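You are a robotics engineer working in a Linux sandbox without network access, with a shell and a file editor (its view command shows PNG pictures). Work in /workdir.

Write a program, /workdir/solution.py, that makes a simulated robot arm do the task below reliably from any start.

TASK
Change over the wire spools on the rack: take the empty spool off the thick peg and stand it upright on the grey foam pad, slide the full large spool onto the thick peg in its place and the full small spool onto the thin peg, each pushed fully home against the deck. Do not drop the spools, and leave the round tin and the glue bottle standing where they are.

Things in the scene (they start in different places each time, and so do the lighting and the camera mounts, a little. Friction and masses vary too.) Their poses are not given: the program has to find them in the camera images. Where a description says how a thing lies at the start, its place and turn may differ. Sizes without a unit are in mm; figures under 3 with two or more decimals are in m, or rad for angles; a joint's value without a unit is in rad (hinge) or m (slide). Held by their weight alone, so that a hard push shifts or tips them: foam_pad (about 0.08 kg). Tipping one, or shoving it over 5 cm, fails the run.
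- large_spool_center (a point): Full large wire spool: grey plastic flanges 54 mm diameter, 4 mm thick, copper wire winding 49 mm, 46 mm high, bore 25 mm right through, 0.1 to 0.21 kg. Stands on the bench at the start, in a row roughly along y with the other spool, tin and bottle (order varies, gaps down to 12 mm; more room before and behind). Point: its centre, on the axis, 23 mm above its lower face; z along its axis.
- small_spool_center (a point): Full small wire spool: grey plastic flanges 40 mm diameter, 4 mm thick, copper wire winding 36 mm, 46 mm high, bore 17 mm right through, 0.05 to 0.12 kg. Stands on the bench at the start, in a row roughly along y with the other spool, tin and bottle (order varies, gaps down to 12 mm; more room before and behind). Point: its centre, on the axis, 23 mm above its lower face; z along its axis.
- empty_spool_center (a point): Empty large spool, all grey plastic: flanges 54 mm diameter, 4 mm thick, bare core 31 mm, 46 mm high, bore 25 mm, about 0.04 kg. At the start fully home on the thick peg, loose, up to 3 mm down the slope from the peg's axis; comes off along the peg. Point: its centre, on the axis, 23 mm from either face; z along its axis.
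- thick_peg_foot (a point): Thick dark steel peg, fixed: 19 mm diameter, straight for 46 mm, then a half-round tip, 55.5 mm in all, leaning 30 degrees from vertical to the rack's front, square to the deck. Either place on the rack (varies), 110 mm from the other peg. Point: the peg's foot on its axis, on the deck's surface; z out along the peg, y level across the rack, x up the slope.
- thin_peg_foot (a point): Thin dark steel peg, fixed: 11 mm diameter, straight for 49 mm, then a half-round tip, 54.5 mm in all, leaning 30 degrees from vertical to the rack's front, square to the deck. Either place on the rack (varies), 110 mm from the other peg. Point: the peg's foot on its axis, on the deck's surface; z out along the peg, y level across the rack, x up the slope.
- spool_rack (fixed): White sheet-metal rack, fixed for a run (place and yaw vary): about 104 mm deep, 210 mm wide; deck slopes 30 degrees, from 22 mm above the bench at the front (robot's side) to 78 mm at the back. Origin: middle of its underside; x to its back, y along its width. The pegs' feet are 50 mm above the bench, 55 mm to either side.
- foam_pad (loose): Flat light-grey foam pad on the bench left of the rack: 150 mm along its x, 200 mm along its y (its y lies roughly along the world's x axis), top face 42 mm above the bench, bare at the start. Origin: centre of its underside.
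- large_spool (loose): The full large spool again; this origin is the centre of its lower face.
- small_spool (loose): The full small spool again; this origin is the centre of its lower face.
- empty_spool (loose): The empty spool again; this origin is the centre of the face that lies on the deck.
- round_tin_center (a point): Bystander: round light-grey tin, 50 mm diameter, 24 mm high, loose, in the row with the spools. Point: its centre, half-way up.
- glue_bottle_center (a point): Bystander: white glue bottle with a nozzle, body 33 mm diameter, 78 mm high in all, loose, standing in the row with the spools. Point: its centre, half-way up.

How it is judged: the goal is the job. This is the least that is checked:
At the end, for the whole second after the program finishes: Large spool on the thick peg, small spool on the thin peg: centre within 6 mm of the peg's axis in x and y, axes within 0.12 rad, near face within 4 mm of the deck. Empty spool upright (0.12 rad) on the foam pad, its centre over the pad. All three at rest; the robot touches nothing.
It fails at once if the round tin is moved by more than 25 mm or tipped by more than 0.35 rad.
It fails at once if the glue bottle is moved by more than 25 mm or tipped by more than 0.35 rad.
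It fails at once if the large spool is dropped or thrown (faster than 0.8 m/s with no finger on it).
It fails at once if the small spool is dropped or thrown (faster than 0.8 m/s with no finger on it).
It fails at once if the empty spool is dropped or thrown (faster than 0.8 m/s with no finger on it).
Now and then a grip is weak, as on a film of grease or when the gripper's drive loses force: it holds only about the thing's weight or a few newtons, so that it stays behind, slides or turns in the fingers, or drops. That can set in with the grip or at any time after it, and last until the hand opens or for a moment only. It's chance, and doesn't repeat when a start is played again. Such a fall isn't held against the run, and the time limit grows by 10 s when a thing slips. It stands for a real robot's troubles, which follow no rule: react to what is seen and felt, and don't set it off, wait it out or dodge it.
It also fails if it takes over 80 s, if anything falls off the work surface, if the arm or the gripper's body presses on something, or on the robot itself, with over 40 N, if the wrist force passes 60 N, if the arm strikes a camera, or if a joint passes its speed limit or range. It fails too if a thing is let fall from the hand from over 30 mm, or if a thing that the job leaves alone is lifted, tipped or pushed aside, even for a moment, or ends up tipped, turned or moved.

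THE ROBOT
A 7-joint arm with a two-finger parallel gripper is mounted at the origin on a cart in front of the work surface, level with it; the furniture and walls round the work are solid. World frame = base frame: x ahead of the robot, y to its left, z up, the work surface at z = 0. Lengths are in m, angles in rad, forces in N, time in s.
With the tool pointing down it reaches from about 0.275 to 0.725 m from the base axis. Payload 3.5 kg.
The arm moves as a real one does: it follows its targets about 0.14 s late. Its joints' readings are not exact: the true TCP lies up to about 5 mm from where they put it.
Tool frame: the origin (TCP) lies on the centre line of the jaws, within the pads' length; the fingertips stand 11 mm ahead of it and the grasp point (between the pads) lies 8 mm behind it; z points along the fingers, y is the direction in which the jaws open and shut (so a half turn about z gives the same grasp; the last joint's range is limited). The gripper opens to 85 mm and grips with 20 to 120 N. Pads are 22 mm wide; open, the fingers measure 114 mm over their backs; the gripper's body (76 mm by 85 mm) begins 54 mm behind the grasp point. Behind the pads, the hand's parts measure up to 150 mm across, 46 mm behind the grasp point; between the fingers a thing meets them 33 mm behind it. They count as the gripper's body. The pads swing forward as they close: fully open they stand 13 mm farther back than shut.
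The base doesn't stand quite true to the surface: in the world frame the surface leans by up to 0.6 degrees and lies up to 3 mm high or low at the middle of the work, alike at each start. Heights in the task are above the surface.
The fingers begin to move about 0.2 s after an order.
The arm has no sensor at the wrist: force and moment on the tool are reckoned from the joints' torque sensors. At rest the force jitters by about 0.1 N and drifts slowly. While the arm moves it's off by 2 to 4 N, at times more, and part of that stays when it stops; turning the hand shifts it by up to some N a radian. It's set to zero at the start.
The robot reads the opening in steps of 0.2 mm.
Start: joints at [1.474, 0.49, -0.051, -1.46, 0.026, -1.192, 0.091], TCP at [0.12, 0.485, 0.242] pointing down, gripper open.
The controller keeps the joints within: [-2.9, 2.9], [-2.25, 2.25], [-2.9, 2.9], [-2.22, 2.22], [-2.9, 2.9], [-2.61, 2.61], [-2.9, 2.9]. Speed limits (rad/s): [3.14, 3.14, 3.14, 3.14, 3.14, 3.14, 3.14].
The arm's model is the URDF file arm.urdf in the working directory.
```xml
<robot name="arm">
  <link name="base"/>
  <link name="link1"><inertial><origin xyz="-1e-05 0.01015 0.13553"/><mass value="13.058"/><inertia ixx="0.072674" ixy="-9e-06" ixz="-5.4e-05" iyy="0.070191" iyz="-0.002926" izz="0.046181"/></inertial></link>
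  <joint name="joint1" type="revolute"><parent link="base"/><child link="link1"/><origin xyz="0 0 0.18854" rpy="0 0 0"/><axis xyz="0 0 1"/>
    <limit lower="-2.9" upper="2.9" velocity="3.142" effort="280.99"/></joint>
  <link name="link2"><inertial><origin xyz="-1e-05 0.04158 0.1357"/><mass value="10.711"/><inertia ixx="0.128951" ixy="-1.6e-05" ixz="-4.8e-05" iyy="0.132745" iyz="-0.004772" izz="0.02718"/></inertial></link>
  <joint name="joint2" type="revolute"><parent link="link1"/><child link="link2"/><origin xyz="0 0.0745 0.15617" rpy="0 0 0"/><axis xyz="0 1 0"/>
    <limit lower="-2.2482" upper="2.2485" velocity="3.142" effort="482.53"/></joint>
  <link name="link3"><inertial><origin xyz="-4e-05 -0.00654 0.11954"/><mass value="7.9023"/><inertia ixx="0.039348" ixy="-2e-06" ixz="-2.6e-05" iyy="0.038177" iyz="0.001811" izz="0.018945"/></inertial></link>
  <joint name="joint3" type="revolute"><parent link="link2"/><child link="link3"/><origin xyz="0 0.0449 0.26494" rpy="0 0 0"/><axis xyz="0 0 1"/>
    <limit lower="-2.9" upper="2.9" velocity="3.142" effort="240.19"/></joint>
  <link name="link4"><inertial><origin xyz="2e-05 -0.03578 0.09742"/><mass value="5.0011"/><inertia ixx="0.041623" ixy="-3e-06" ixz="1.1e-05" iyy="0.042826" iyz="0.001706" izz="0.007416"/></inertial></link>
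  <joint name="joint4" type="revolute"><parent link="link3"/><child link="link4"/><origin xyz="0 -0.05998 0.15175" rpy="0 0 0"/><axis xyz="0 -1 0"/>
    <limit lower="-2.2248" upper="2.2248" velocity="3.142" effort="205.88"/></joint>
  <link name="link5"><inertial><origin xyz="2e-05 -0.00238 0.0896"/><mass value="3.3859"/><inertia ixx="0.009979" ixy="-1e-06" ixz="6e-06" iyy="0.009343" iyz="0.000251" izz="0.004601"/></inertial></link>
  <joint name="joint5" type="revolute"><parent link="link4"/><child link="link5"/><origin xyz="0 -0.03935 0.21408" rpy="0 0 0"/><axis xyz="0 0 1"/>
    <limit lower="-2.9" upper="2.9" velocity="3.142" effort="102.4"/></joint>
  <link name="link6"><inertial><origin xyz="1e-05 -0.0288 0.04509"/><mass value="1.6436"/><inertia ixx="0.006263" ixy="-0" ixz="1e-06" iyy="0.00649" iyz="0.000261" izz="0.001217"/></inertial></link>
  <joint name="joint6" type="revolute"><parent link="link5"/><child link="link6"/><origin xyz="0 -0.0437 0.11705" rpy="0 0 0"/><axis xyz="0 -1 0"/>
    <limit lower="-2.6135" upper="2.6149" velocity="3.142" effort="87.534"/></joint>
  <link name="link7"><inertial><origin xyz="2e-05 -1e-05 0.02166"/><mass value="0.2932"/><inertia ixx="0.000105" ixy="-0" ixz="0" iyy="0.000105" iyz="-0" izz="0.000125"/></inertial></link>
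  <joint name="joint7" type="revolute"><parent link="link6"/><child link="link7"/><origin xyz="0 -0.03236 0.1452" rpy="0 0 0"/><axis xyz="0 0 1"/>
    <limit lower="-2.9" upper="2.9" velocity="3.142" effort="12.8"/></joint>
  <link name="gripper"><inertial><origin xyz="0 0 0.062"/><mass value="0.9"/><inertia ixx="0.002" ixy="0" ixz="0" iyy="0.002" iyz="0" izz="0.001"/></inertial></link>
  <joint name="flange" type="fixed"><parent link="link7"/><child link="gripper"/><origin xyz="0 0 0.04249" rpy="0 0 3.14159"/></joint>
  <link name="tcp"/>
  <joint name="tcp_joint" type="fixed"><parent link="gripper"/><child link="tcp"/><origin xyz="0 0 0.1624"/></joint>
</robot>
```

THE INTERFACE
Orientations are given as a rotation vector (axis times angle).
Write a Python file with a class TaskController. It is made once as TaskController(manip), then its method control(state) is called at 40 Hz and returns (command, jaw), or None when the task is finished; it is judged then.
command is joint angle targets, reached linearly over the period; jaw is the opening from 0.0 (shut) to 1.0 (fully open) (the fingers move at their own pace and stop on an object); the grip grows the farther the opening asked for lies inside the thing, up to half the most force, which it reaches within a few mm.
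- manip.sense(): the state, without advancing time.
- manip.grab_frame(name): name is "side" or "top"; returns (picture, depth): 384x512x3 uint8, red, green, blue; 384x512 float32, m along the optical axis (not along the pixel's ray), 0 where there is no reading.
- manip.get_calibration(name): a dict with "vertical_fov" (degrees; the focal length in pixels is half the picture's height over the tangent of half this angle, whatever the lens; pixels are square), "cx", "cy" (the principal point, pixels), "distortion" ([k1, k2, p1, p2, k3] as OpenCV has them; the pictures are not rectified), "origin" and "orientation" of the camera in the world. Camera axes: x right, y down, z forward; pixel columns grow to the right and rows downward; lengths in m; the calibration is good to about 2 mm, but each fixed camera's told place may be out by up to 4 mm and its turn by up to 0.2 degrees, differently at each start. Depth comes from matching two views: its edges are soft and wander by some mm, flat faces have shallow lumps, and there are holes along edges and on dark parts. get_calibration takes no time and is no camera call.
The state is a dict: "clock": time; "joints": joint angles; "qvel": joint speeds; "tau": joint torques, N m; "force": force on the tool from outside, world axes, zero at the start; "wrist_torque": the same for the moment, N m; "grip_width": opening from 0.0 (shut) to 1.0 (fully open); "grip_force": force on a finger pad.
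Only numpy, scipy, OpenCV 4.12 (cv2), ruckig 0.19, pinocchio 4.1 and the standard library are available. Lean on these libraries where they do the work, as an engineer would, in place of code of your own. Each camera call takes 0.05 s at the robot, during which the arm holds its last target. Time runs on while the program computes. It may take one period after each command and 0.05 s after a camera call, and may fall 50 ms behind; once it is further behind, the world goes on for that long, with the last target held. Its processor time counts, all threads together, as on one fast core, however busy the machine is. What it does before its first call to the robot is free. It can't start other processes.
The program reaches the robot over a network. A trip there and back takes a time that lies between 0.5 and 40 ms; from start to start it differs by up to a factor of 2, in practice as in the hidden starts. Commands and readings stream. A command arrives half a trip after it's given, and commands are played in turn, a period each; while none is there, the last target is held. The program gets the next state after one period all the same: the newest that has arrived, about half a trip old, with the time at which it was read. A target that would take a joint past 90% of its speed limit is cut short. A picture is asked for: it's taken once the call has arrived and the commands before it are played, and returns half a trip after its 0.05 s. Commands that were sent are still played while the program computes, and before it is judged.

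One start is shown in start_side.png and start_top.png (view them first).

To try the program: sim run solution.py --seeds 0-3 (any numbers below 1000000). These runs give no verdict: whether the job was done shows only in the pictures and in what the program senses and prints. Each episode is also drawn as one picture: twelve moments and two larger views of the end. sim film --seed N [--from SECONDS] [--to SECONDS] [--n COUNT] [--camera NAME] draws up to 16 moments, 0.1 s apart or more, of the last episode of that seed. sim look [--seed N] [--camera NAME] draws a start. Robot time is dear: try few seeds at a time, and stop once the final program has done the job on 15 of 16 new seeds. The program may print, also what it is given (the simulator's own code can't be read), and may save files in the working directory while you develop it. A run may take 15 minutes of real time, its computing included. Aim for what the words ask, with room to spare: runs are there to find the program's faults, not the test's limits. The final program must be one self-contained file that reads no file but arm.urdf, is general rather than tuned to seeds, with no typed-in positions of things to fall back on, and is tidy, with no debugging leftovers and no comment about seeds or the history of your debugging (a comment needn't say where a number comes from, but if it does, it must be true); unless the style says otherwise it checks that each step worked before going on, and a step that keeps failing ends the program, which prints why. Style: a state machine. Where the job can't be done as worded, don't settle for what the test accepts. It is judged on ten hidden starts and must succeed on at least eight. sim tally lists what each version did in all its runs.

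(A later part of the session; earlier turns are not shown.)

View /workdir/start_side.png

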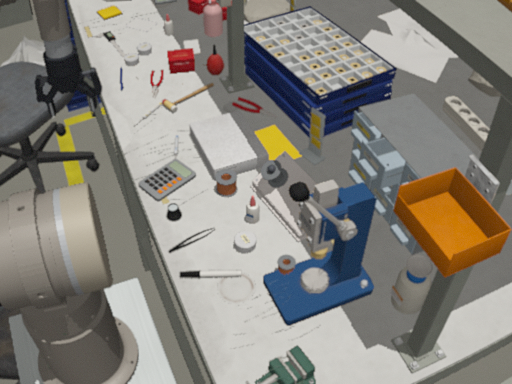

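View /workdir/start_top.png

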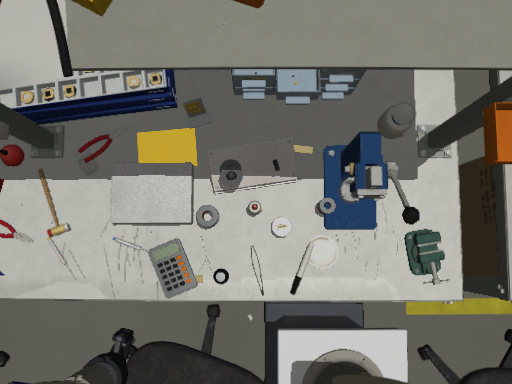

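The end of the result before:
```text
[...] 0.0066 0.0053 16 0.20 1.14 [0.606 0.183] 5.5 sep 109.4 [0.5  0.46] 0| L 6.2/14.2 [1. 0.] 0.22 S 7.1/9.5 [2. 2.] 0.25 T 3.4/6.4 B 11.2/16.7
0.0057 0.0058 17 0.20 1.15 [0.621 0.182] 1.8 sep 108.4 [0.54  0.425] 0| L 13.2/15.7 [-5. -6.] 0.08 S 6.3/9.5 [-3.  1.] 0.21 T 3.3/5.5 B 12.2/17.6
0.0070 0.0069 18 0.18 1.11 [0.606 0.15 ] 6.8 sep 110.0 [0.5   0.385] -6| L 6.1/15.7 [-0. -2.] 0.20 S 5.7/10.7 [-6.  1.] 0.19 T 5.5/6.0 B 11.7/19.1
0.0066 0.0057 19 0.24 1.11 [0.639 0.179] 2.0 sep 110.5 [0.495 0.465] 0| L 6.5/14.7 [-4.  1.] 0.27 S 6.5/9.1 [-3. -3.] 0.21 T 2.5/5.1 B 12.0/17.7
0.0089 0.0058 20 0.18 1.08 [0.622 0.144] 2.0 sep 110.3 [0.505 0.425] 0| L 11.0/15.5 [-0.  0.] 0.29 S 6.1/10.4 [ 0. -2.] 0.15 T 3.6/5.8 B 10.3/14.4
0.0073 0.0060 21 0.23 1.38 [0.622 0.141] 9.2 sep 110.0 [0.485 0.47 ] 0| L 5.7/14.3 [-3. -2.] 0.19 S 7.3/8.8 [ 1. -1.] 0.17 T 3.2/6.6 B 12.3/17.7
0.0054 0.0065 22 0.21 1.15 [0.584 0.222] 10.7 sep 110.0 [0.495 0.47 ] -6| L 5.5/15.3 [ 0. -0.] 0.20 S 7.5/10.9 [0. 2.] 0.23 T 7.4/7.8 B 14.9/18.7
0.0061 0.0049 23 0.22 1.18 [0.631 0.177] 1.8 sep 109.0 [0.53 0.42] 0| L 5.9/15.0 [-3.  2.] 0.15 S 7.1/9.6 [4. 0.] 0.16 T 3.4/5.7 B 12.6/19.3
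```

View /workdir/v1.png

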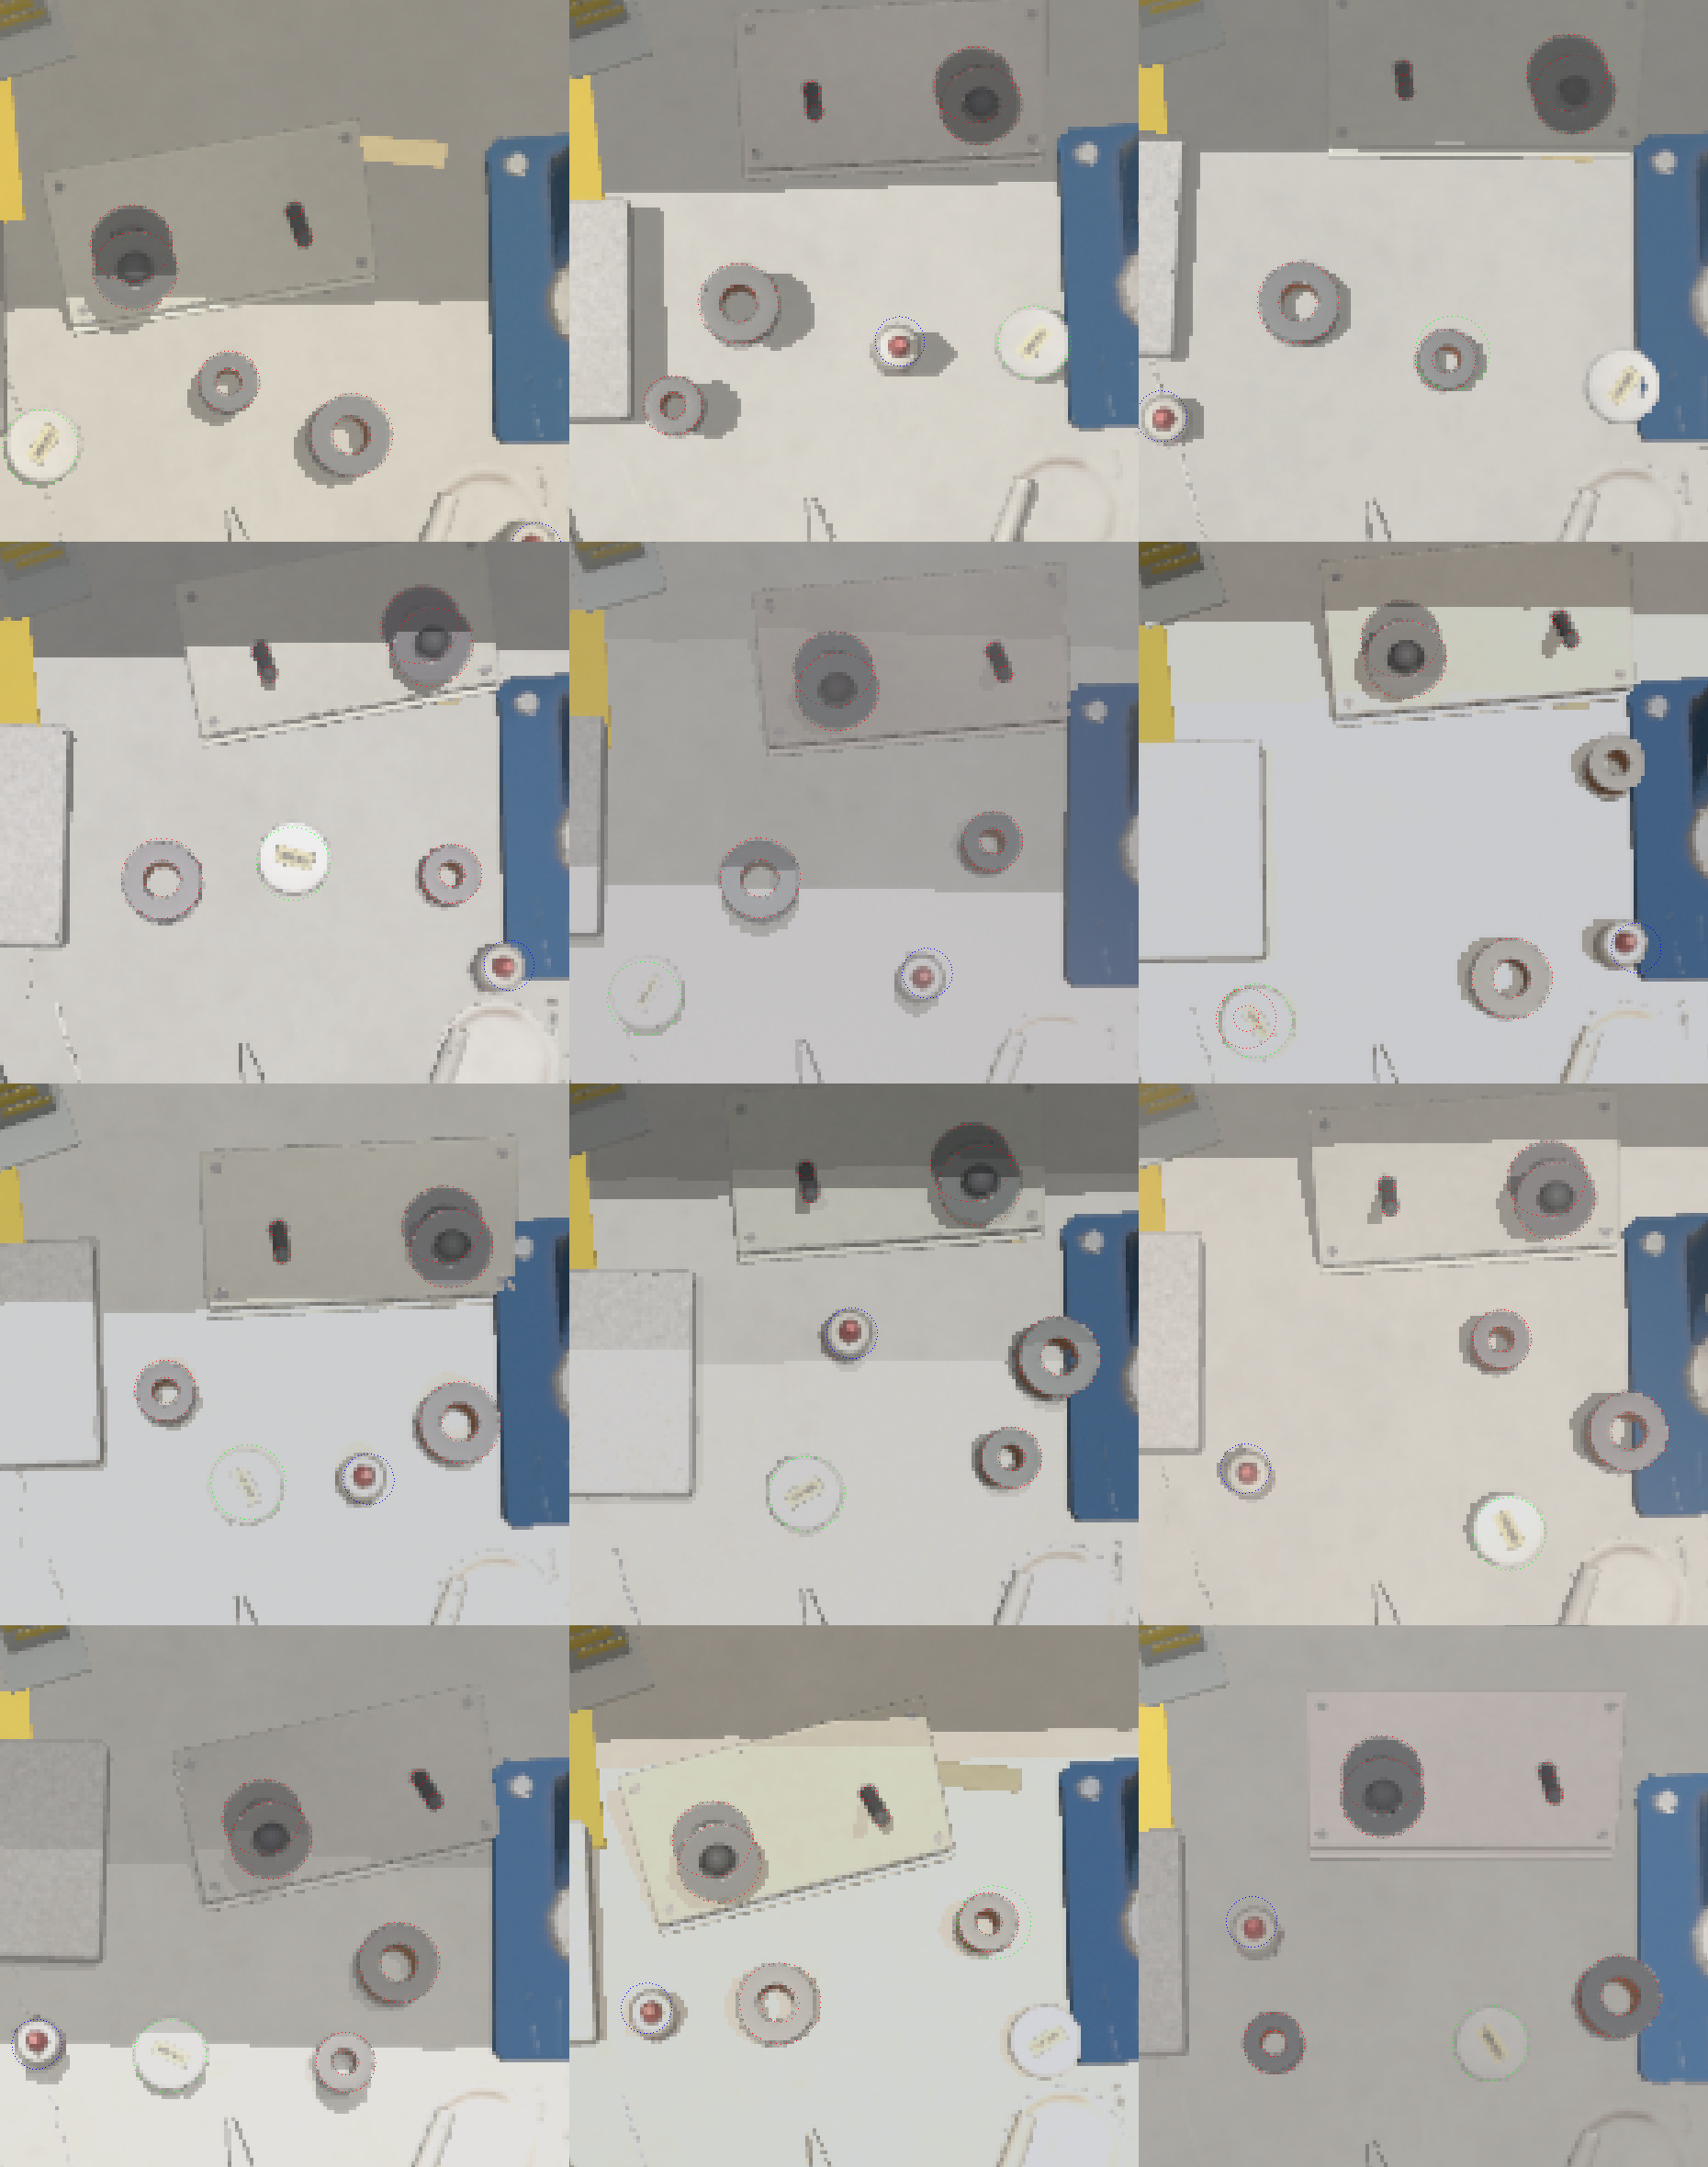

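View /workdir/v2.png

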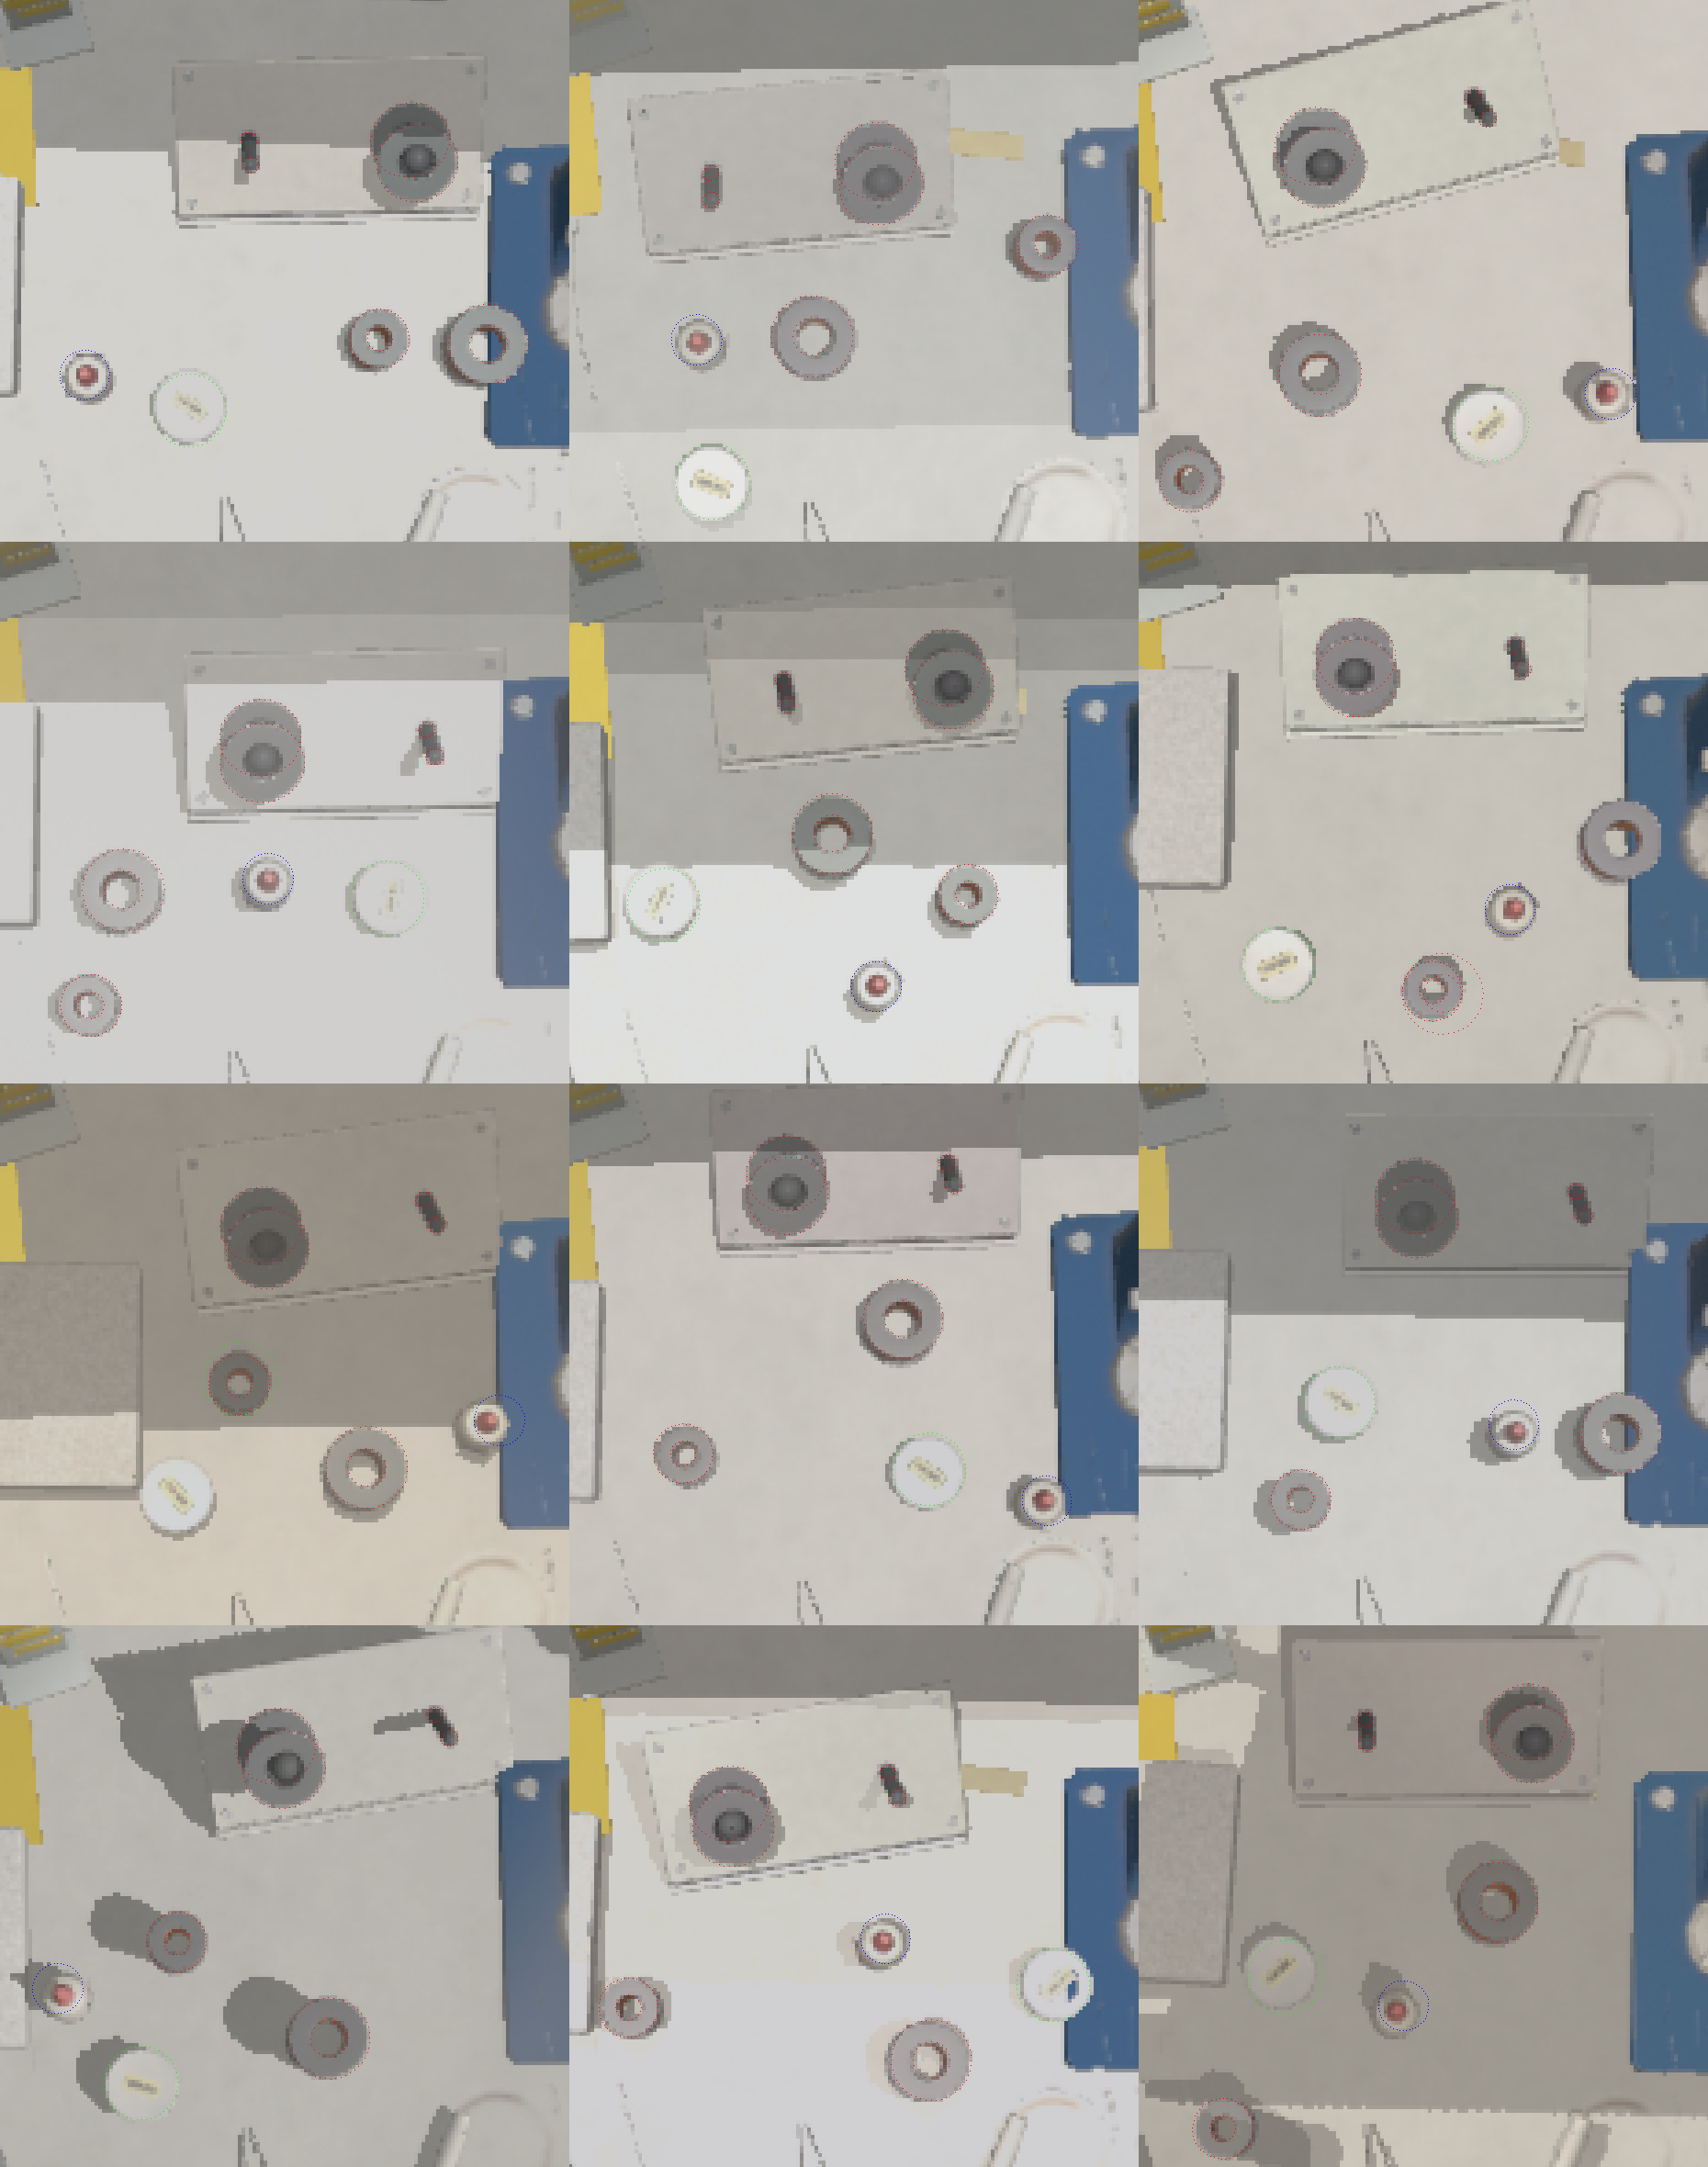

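```bash
cd /workdir; sed -i "/print(misfit/d" p_vision.py; cat > p_arm.py <<'E'


# ----------------------------------------------------------------------- arm

JAW_SPAN = 85 * MM
JOINT_LIMITS = np.array([2.9, 2.25, 2.9, 2.22, 2.9, 2.61, 2.9]) - 0.03
FLIP = np.diag([-1.0, 1.0, -1.0])       # from "z up the spool's axis" to "z along the fingers"


class Kinematics:
    def __init__(self):
        self.model = pin.buildModelFromUrdf("arm.urdf")
        self.data = self.model.createData()
        self.tcp = self.model.getFrameId("tcp")
        self.bench = pin.SE3.Identity()     # the bench frame as the joint readings have it

    def forward(self, q):
        pin.framesForwardKinematics(self.model, self.data, q)
        return self.bench.actInv(self.data.oMf[self.tcp])

    def inverse(self, pose, q, steps=3):
        """Damped Newton steps from q; the spare freedom keeps the elbow up."""
        goal, q = self.bench * pose, q.copy()
        for _ in range(steps):
            J = pin.computeFrameJacobian(self.model, self.data, q, self.tcp, pin.LOCAL)
            pin.framesForwardKinematics(self.model, self.data, q)
            error = pin.log6(self.data.oMf[self.tcp].actInv(goal)).vector
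            posture = np.zeros(7)
            posture[2] = -0.05 * q[2]
            dq = posture + J.T @ np.linalg.solve(J @ J.T + 1e-5 * np.eye(6), error - J @ posture)
            q = np.clip(q + dq / max(1, np.abs(dq).max() / 0.4), -JOINT_LIMITS, JOINT_LIMITS)
        return q


def moved(pose, shift):
    return pin.SE3(pose.rotation, pose.translation + shift)


def backed(pose, distance):
    """The pose drawn back along the fingers."""
    return moved(pose, -distance * pose.rotation[:, 2])
E
cat > t4.py <<'E'
exec(open('p_vision.py').read()+open('p_arm.py').read())
k=Kinematics();q0=np.array([1.474, 0.49, -0.051, -1.46, 0.026, -1.192, 0.091]);print(k.forward(q0))
np.set_printoptions(precision=2,suppress=True)
for x,y,yaw in ((.55,.184,.16),(.53,.29,.16),(.564,.096,0),(.65,.09,0),(.52,.15,0)):
  r=Rack(np.array([x,y-.055]),yaw,1)
  for h in (.02,.08,.12):
    for a in (0,np.pi/2):
      P=pin.SE3(r.frame@rot(EZ,a)@FLIP,r.foot('thick')+h*r.frame[:,2]);q=k.inverse(P,q0,60);print(x,y,h,q,np.linalg.norm(k.forward(q).translation-P.translation).round(4))
for p in ((.5,.46,.17),(.52,.48,.06),(.36,.05,.02),(.36,.05,.17),(.55,.06,.15)):
    P=pin.SE3(FLIP,np.array(p));q=k.inverse(P,q0,60);k.forward(q);print(p,q,[k.data.oMi[i].translation for i in (4,5,6,7)])
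E
python3 t4.py
```

```text
  R =
    0.240045     0.970762 -0.000125884
    0.970762    -0.240045  0.000269304
 0.000231213 -0.000186848           -1
  p = 0.119952 0.485483 0.242273

0.55 0.184 0.02 [ 0.85  0.9  -0.47 -2.07 -0.5   0.29 -2.15] 0.0
0.55 0.184 0.02 [ 0.74  0.8  -0.32 -1.84  0.68 -0.05  1.31] 0.0
0.55 0.184 0.08 [ 0.9   0.72 -0.47 -2.14 -0.54  0.17 -2.15] 0.0
0.55 0.184 0.08 [ 0.87  0.69 -0.43 -1.91  0.55 -0.11  1.47] 0.0
0.55 0.184 0.12 [ 0.92  0.58 -0.46 -2.18 -0.58  0.07 -2.13] 0.0
0.55 0.184 0.12 [ 0.97  0.62 -0.51 -1.95  0.45 -0.17  1.59] 0.0
0.53 0.29 0.02 [ 1.09  0.96 -0.52 -1.96 -0.59  0.15 -1.83] 0.0
0.53 0.29 0.02 [ 1.09  0.95 -0.49 -1.73  0.49 -0.12  1.8 ] 0.0
0.53 0.29 0.08 [ 1.14  0.79 -0.51 -2.04 -0.71  0.06 -1.75] 0.0
0.53 0.29 0.08 [ 1.19  0.84 -0.56 -1.8   0.39 -0.18  1.92] 0.0
0.53 0.29 0.12 [ 1.14  0.64 -0.48 -2.1  -0.89 -0.04 -1.62] 0.0
0.53 0.29 0.12 [ 1.27  0.76 -0.61 -1.84  0.3  -0.23  2.02] 0.0
0.564 0.096 0.02 [ 0.69  0.89 -0.46 -2.06 -0.47  0.27 -2.18] 0.0
0.564 0.096 0.02 [ 0.59  0.8  -0.33 -1.84  0.67 -0.05  1.32] 0.0
0.564 0.096 0.08 [ 0.73  0.71 -0.46 -2.14 -0.5   0.16 -2.18] 0.0
0.564 0.096 0.08 [ 0.71  0.69 -0.44 -1.91  0.55 -0.12  1.47] 0.0
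0.564 0.096 0.12 [ 0.76  0.58 -0.45 -2.17 -0.53  0.06 -2.16] 0.0
0.564 0.096 0.12 [ 0.81  0.62 -0.52 -1.95  0.45 -0.17  1.6 ] 0.0
0.65 0.09 0.02 [ 0.47  0.89 -0.31 -1.86 -0.71  0.12 -2.08] 0.0
0.65 0.09 0.02 [ 0.5   0.9  -0.33 -1.61  0.47 -0.17  1.49] 0.0
0.65 0.09 0.08 [ 0.46  0.71 -0.26 -1.96 -0.74  0.02 -2.09] 0.0
0.65 0.09 0.08 [ 0.57  0.78 -0.38 -1.69  0.4  -0.22  1.56] 0.0
0.65 0.09 0.12 [ 0.44  0.58 -0.19 -2.01 -0.71 -0.08 -2.14] 0.0
0.65 0.09 0.12 [ 0.62  0.7  -0.42 -1.74  0.34 -0.26  1.63] 0.0
0.52 0.15 0.02 [ 0.94  0.94 -0.55 -2.11 -0.41  0.28 -2.04] 0.0
0.52 0.15 0.02 [ 0.83  0.83 -0.42 -1.9   0.68 -0.02  1.5 ] 0.0
0.52 0.15 0.08 [ 1.01  0.77 -0.58 -2.18 -0.47  0.17 -2.  ] 0.0
0.52 0.15 0.08 [ 0.99  0.74 -0.55 -1.96  0.54 -0.1   1.69] 0.0
0.52 0.15 0.12 [ 1.07  0.64 -0.58 -2.19 -0.49  0.05 -1.99] 0.0086
0.52 0.15 0.12 [ 1.11  0.68 -0.63 -1.99  0.44 -0.16  1.82] 0.0
(0.5, 0.46, 0.17) [ 0.78  0.95  0.13 -0.79 -0.11 -1.4  -2.27] [array([0.2 , 0.28, 0.58]), array([0.37, 0.42, 0.54]), array([0.48, 0.48, 0.52]), array([0.5 , 0.46, 0.37])]
(0.52, 0.48, 0.06) [ 0.77  1.13  0.18 -0.75 -0.17 -1.27 -2.25] [array([0.23, 0.31, 0.51]), array([0.39, 0.44, 0.44]), array([0.49, 0.5 , 0.41]), array([0.52, 0.48, 0.26])]
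(0.36, 0.05, 0.02) [ 0.3   0.63 -0.01 -2.15  0.02 -0.35 -2.87] [array([0.22, 0.13, 0.68]), array([0.3 , 0.11, 0.48]), array([0.35, 0.08, 0.37]), array([0.36, 0.05, 0.22])]
(0.36, 0.05, 0.17) [ 0.32  0.29 -0.03 -2.02  0.01 -0.83 -2.86] [array([0.09, 0.09, 0.74]), array([0.26, 0.1 , 0.6 ]), array([0.35, 0.08, 0.52]), array([0.36, 0.05, 0.37])]
(0.55, 0.06, 0.15) [ 0.15  0.66  0.1  -1.46 -0.07 -1.03 -2.87] [array([0.25, 0.1 , 0.67]), array([0.43, 0.11, 0.56]), array([0.54, 0.09, 0.5 ]), array([0.55, 0.06, 0.35])]
```

```bash
cd /workdir; sed -i 's/np.diag(\[-1.0, 1.0, -1.0\])/np.diag([1.0, -1.0, -1.0])/; s/posture\[2\] = -0.05 \* q\[2\]/posture[4] = 0.3 * (Q5 - q[4])/' p_arm.py; for v in 0 0.4; do echo Q5=$v; (echo Q5=$v; cat t4.py) > t4b.py; python3 t4b.py | tail -n +7 | awk 'NR<=30&&(NR%6==1||NR%6==5)||NR>30'; done
```

```text
Q5=0
0.55 0.184 0.02 [ 0.77  0.8  -0.3  -2.    0.    0.11  0.45] 0.0
0.55 0.184 0.12 [ 0.93  0.57 -0.42 -2.07  0.   -0.06  0.46] 0.0
0.53 0.29 0.02 [ 1.07  0.91 -0.42 -1.85  0.   -0.01  0.71] 0.0
0.53 0.29 0.12 [ 1.23  0.71 -0.53 -1.92  0.   -0.17  0.72] 0.0
0.564 0.096 0.02 [ 0.61  0.8  -0.31 -1.99  0.    0.11  0.45] 0.0
0.564 0.096 0.12 [ 0.77  0.57 -0.42 -2.07  0.   -0.06  0.46] 0.0
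0.65 0.09 0.02 [ 0.46  0.86 -0.23 -1.73  0.   -0.06  0.35] 0.0
0.65 0.09 0.12 [ 0.55  0.64 -0.3  -1.84  0.   -0.19  0.36] 0.0
0.52 0.15 0.02 [ 0.87  0.85 -0.42 -2.05  0.    0.14  0.66] 0.0
0.52 0.15 0.12 [ 1.08  0.63 -0.56 -2.1   0.   -0.06  0.68] 0.0
(0.5, 0.46, 0.17) [ 0.83  1.   -0.   -0.73  0.   -1.42  0.83] [array([0.19, 0.3 , 0.57]), array([0.37, 0.43, 0.54]), array([0.48, 0.48, 0.52]), array([0.5 , 0.46, 0.37])]
(0.52, 0.48, 0.06) [ 0.82  1.19 -0.   -0.66  0.   -1.3   0.82] [array([0.22, 0.32, 0.5 ]), array([0.39, 0.45, 0.44]), array([0.5 , 0.5 , 0.41]), array([0.52, 0.48, 0.26])]
(0.36, 0.05, 0.02) [ 0.29  0.63 -0.   -2.16  0.   -0.35  0.29] [array([0.22, 0.13, 0.68]), array([0.3 , 0.11, 0.48]), array([0.35, 0.08, 0.37]), array([0.36, 0.05, 0.22])]
(0.36, 0.05, 0.17) [ 0.35  0.31 -0.08 -2.01  0.03 -0.83  0.26] [array([0.09, 0.1 , 0.74]), array([0.26, 0.1 , 0.6 ]), array([0.35, 0.08, 0.52]), array([0.36, 0.05, 0.37])]
(0.55, 0.06, 0.15) [ 0.21  0.69 -0.01 -1.41  0.   -1.04  0.21] [array([0.25, 0.11, 0.67]), array([0.44, 0.11, 0.56]), array([0.54, 0.09, 0.5 ]), array([0.55, 0.06, 0.35])]
Q5=0.4
0.55 0.184 0.02 [ 0.74  0.79 -0.29 -1.91  0.4   0.02  0.02] 0.0
0.55 0.184 0.12 [ 0.96  0.61 -0.5  -1.96  0.4  -0.15  0.07] 0.0
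0.53 0.29 0.02 [ 1.08  0.94 -0.47 -1.75  0.4  -0.1   0.32] 0.0
0.53 0.29 0.12 [ 1.28  0.78 -0.64 -1.81  0.4  -0.26  0.36] 0.0
0.564 0.096 0.02 [ 0.59  0.79 -0.29 -1.91  0.4   0.02  0.03] 0.0
0.564 0.096 0.12 [ 0.81  0.62 -0.5  -1.96  0.4  -0.15  0.07] 0.0
0.65 0.09 0.02 [ 0.49  0.9  -0.31 -1.63  0.4  -0.16 -0.02] 0.0
0.65 0.09 0.12 [ 0.63  0.71 -0.44 -1.72  0.4  -0.28  0.  ] 0.0
0.52 0.15 0.02 [ 0.84  0.82 -0.39 -1.96  0.4   0.04  0.23] 0.0
0.52 0.15 0.12 [ 1.1   0.67 -0.63 -2.    0.4  -0.15  0.29] 0.0
(0.5, 0.46, 0.17) [ 0.92  1.16 -0.44 -0.55  0.4  -1.48  0.69] [array([0.17, 0.33, 0.54]), array([0.36, 0.44, 0.53]), array([0.48, 0.48, 0.52]), array([0.5 , 0.46, 0.37])]
(0.52, 0.48, 0.06) [ 0.9   1.33 -0.4  -0.49  0.4  -1.36  0.71] [array([0.2 , 0.35, 0.47]), array([0.38, 0.46, 0.43]), array([0.5 , 0.5 , 0.41]), array([0.52, 0.48, 0.26])]
(0.36, 0.05, 0.02) [ 0.46  0.74 -0.25 -2.    0.4  -0.44 -0.09] [array([0.21, 0.18, 0.66]), array([0.32, 0.13, 0.48]), array([0.36, 0.08, 0.37]), array([0.36, 0.05, 0.22])]
(0.36, 0.05, 0.17) [ 0.72  0.56 -0.6  -1.81  0.4  -0.9  -0.07] [array([0.1 , 0.18, 0.72]), array([0.27, 0.13, 0.59]), array([0.36, 0.08, 0.52]), array([0.36, 0.05, 0.37])]
(0.55, 0.06, 0.15) [ 0.43  0.89 -0.47 -1.21  0.4  -1.13 -0.05] [array([0.25, 0.19, 0.63]), array([0.45, 0.14, 0.55]), array([0.55, 0.09, 0.5 ]), array([0.55, 0.06, 0.35])]
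```

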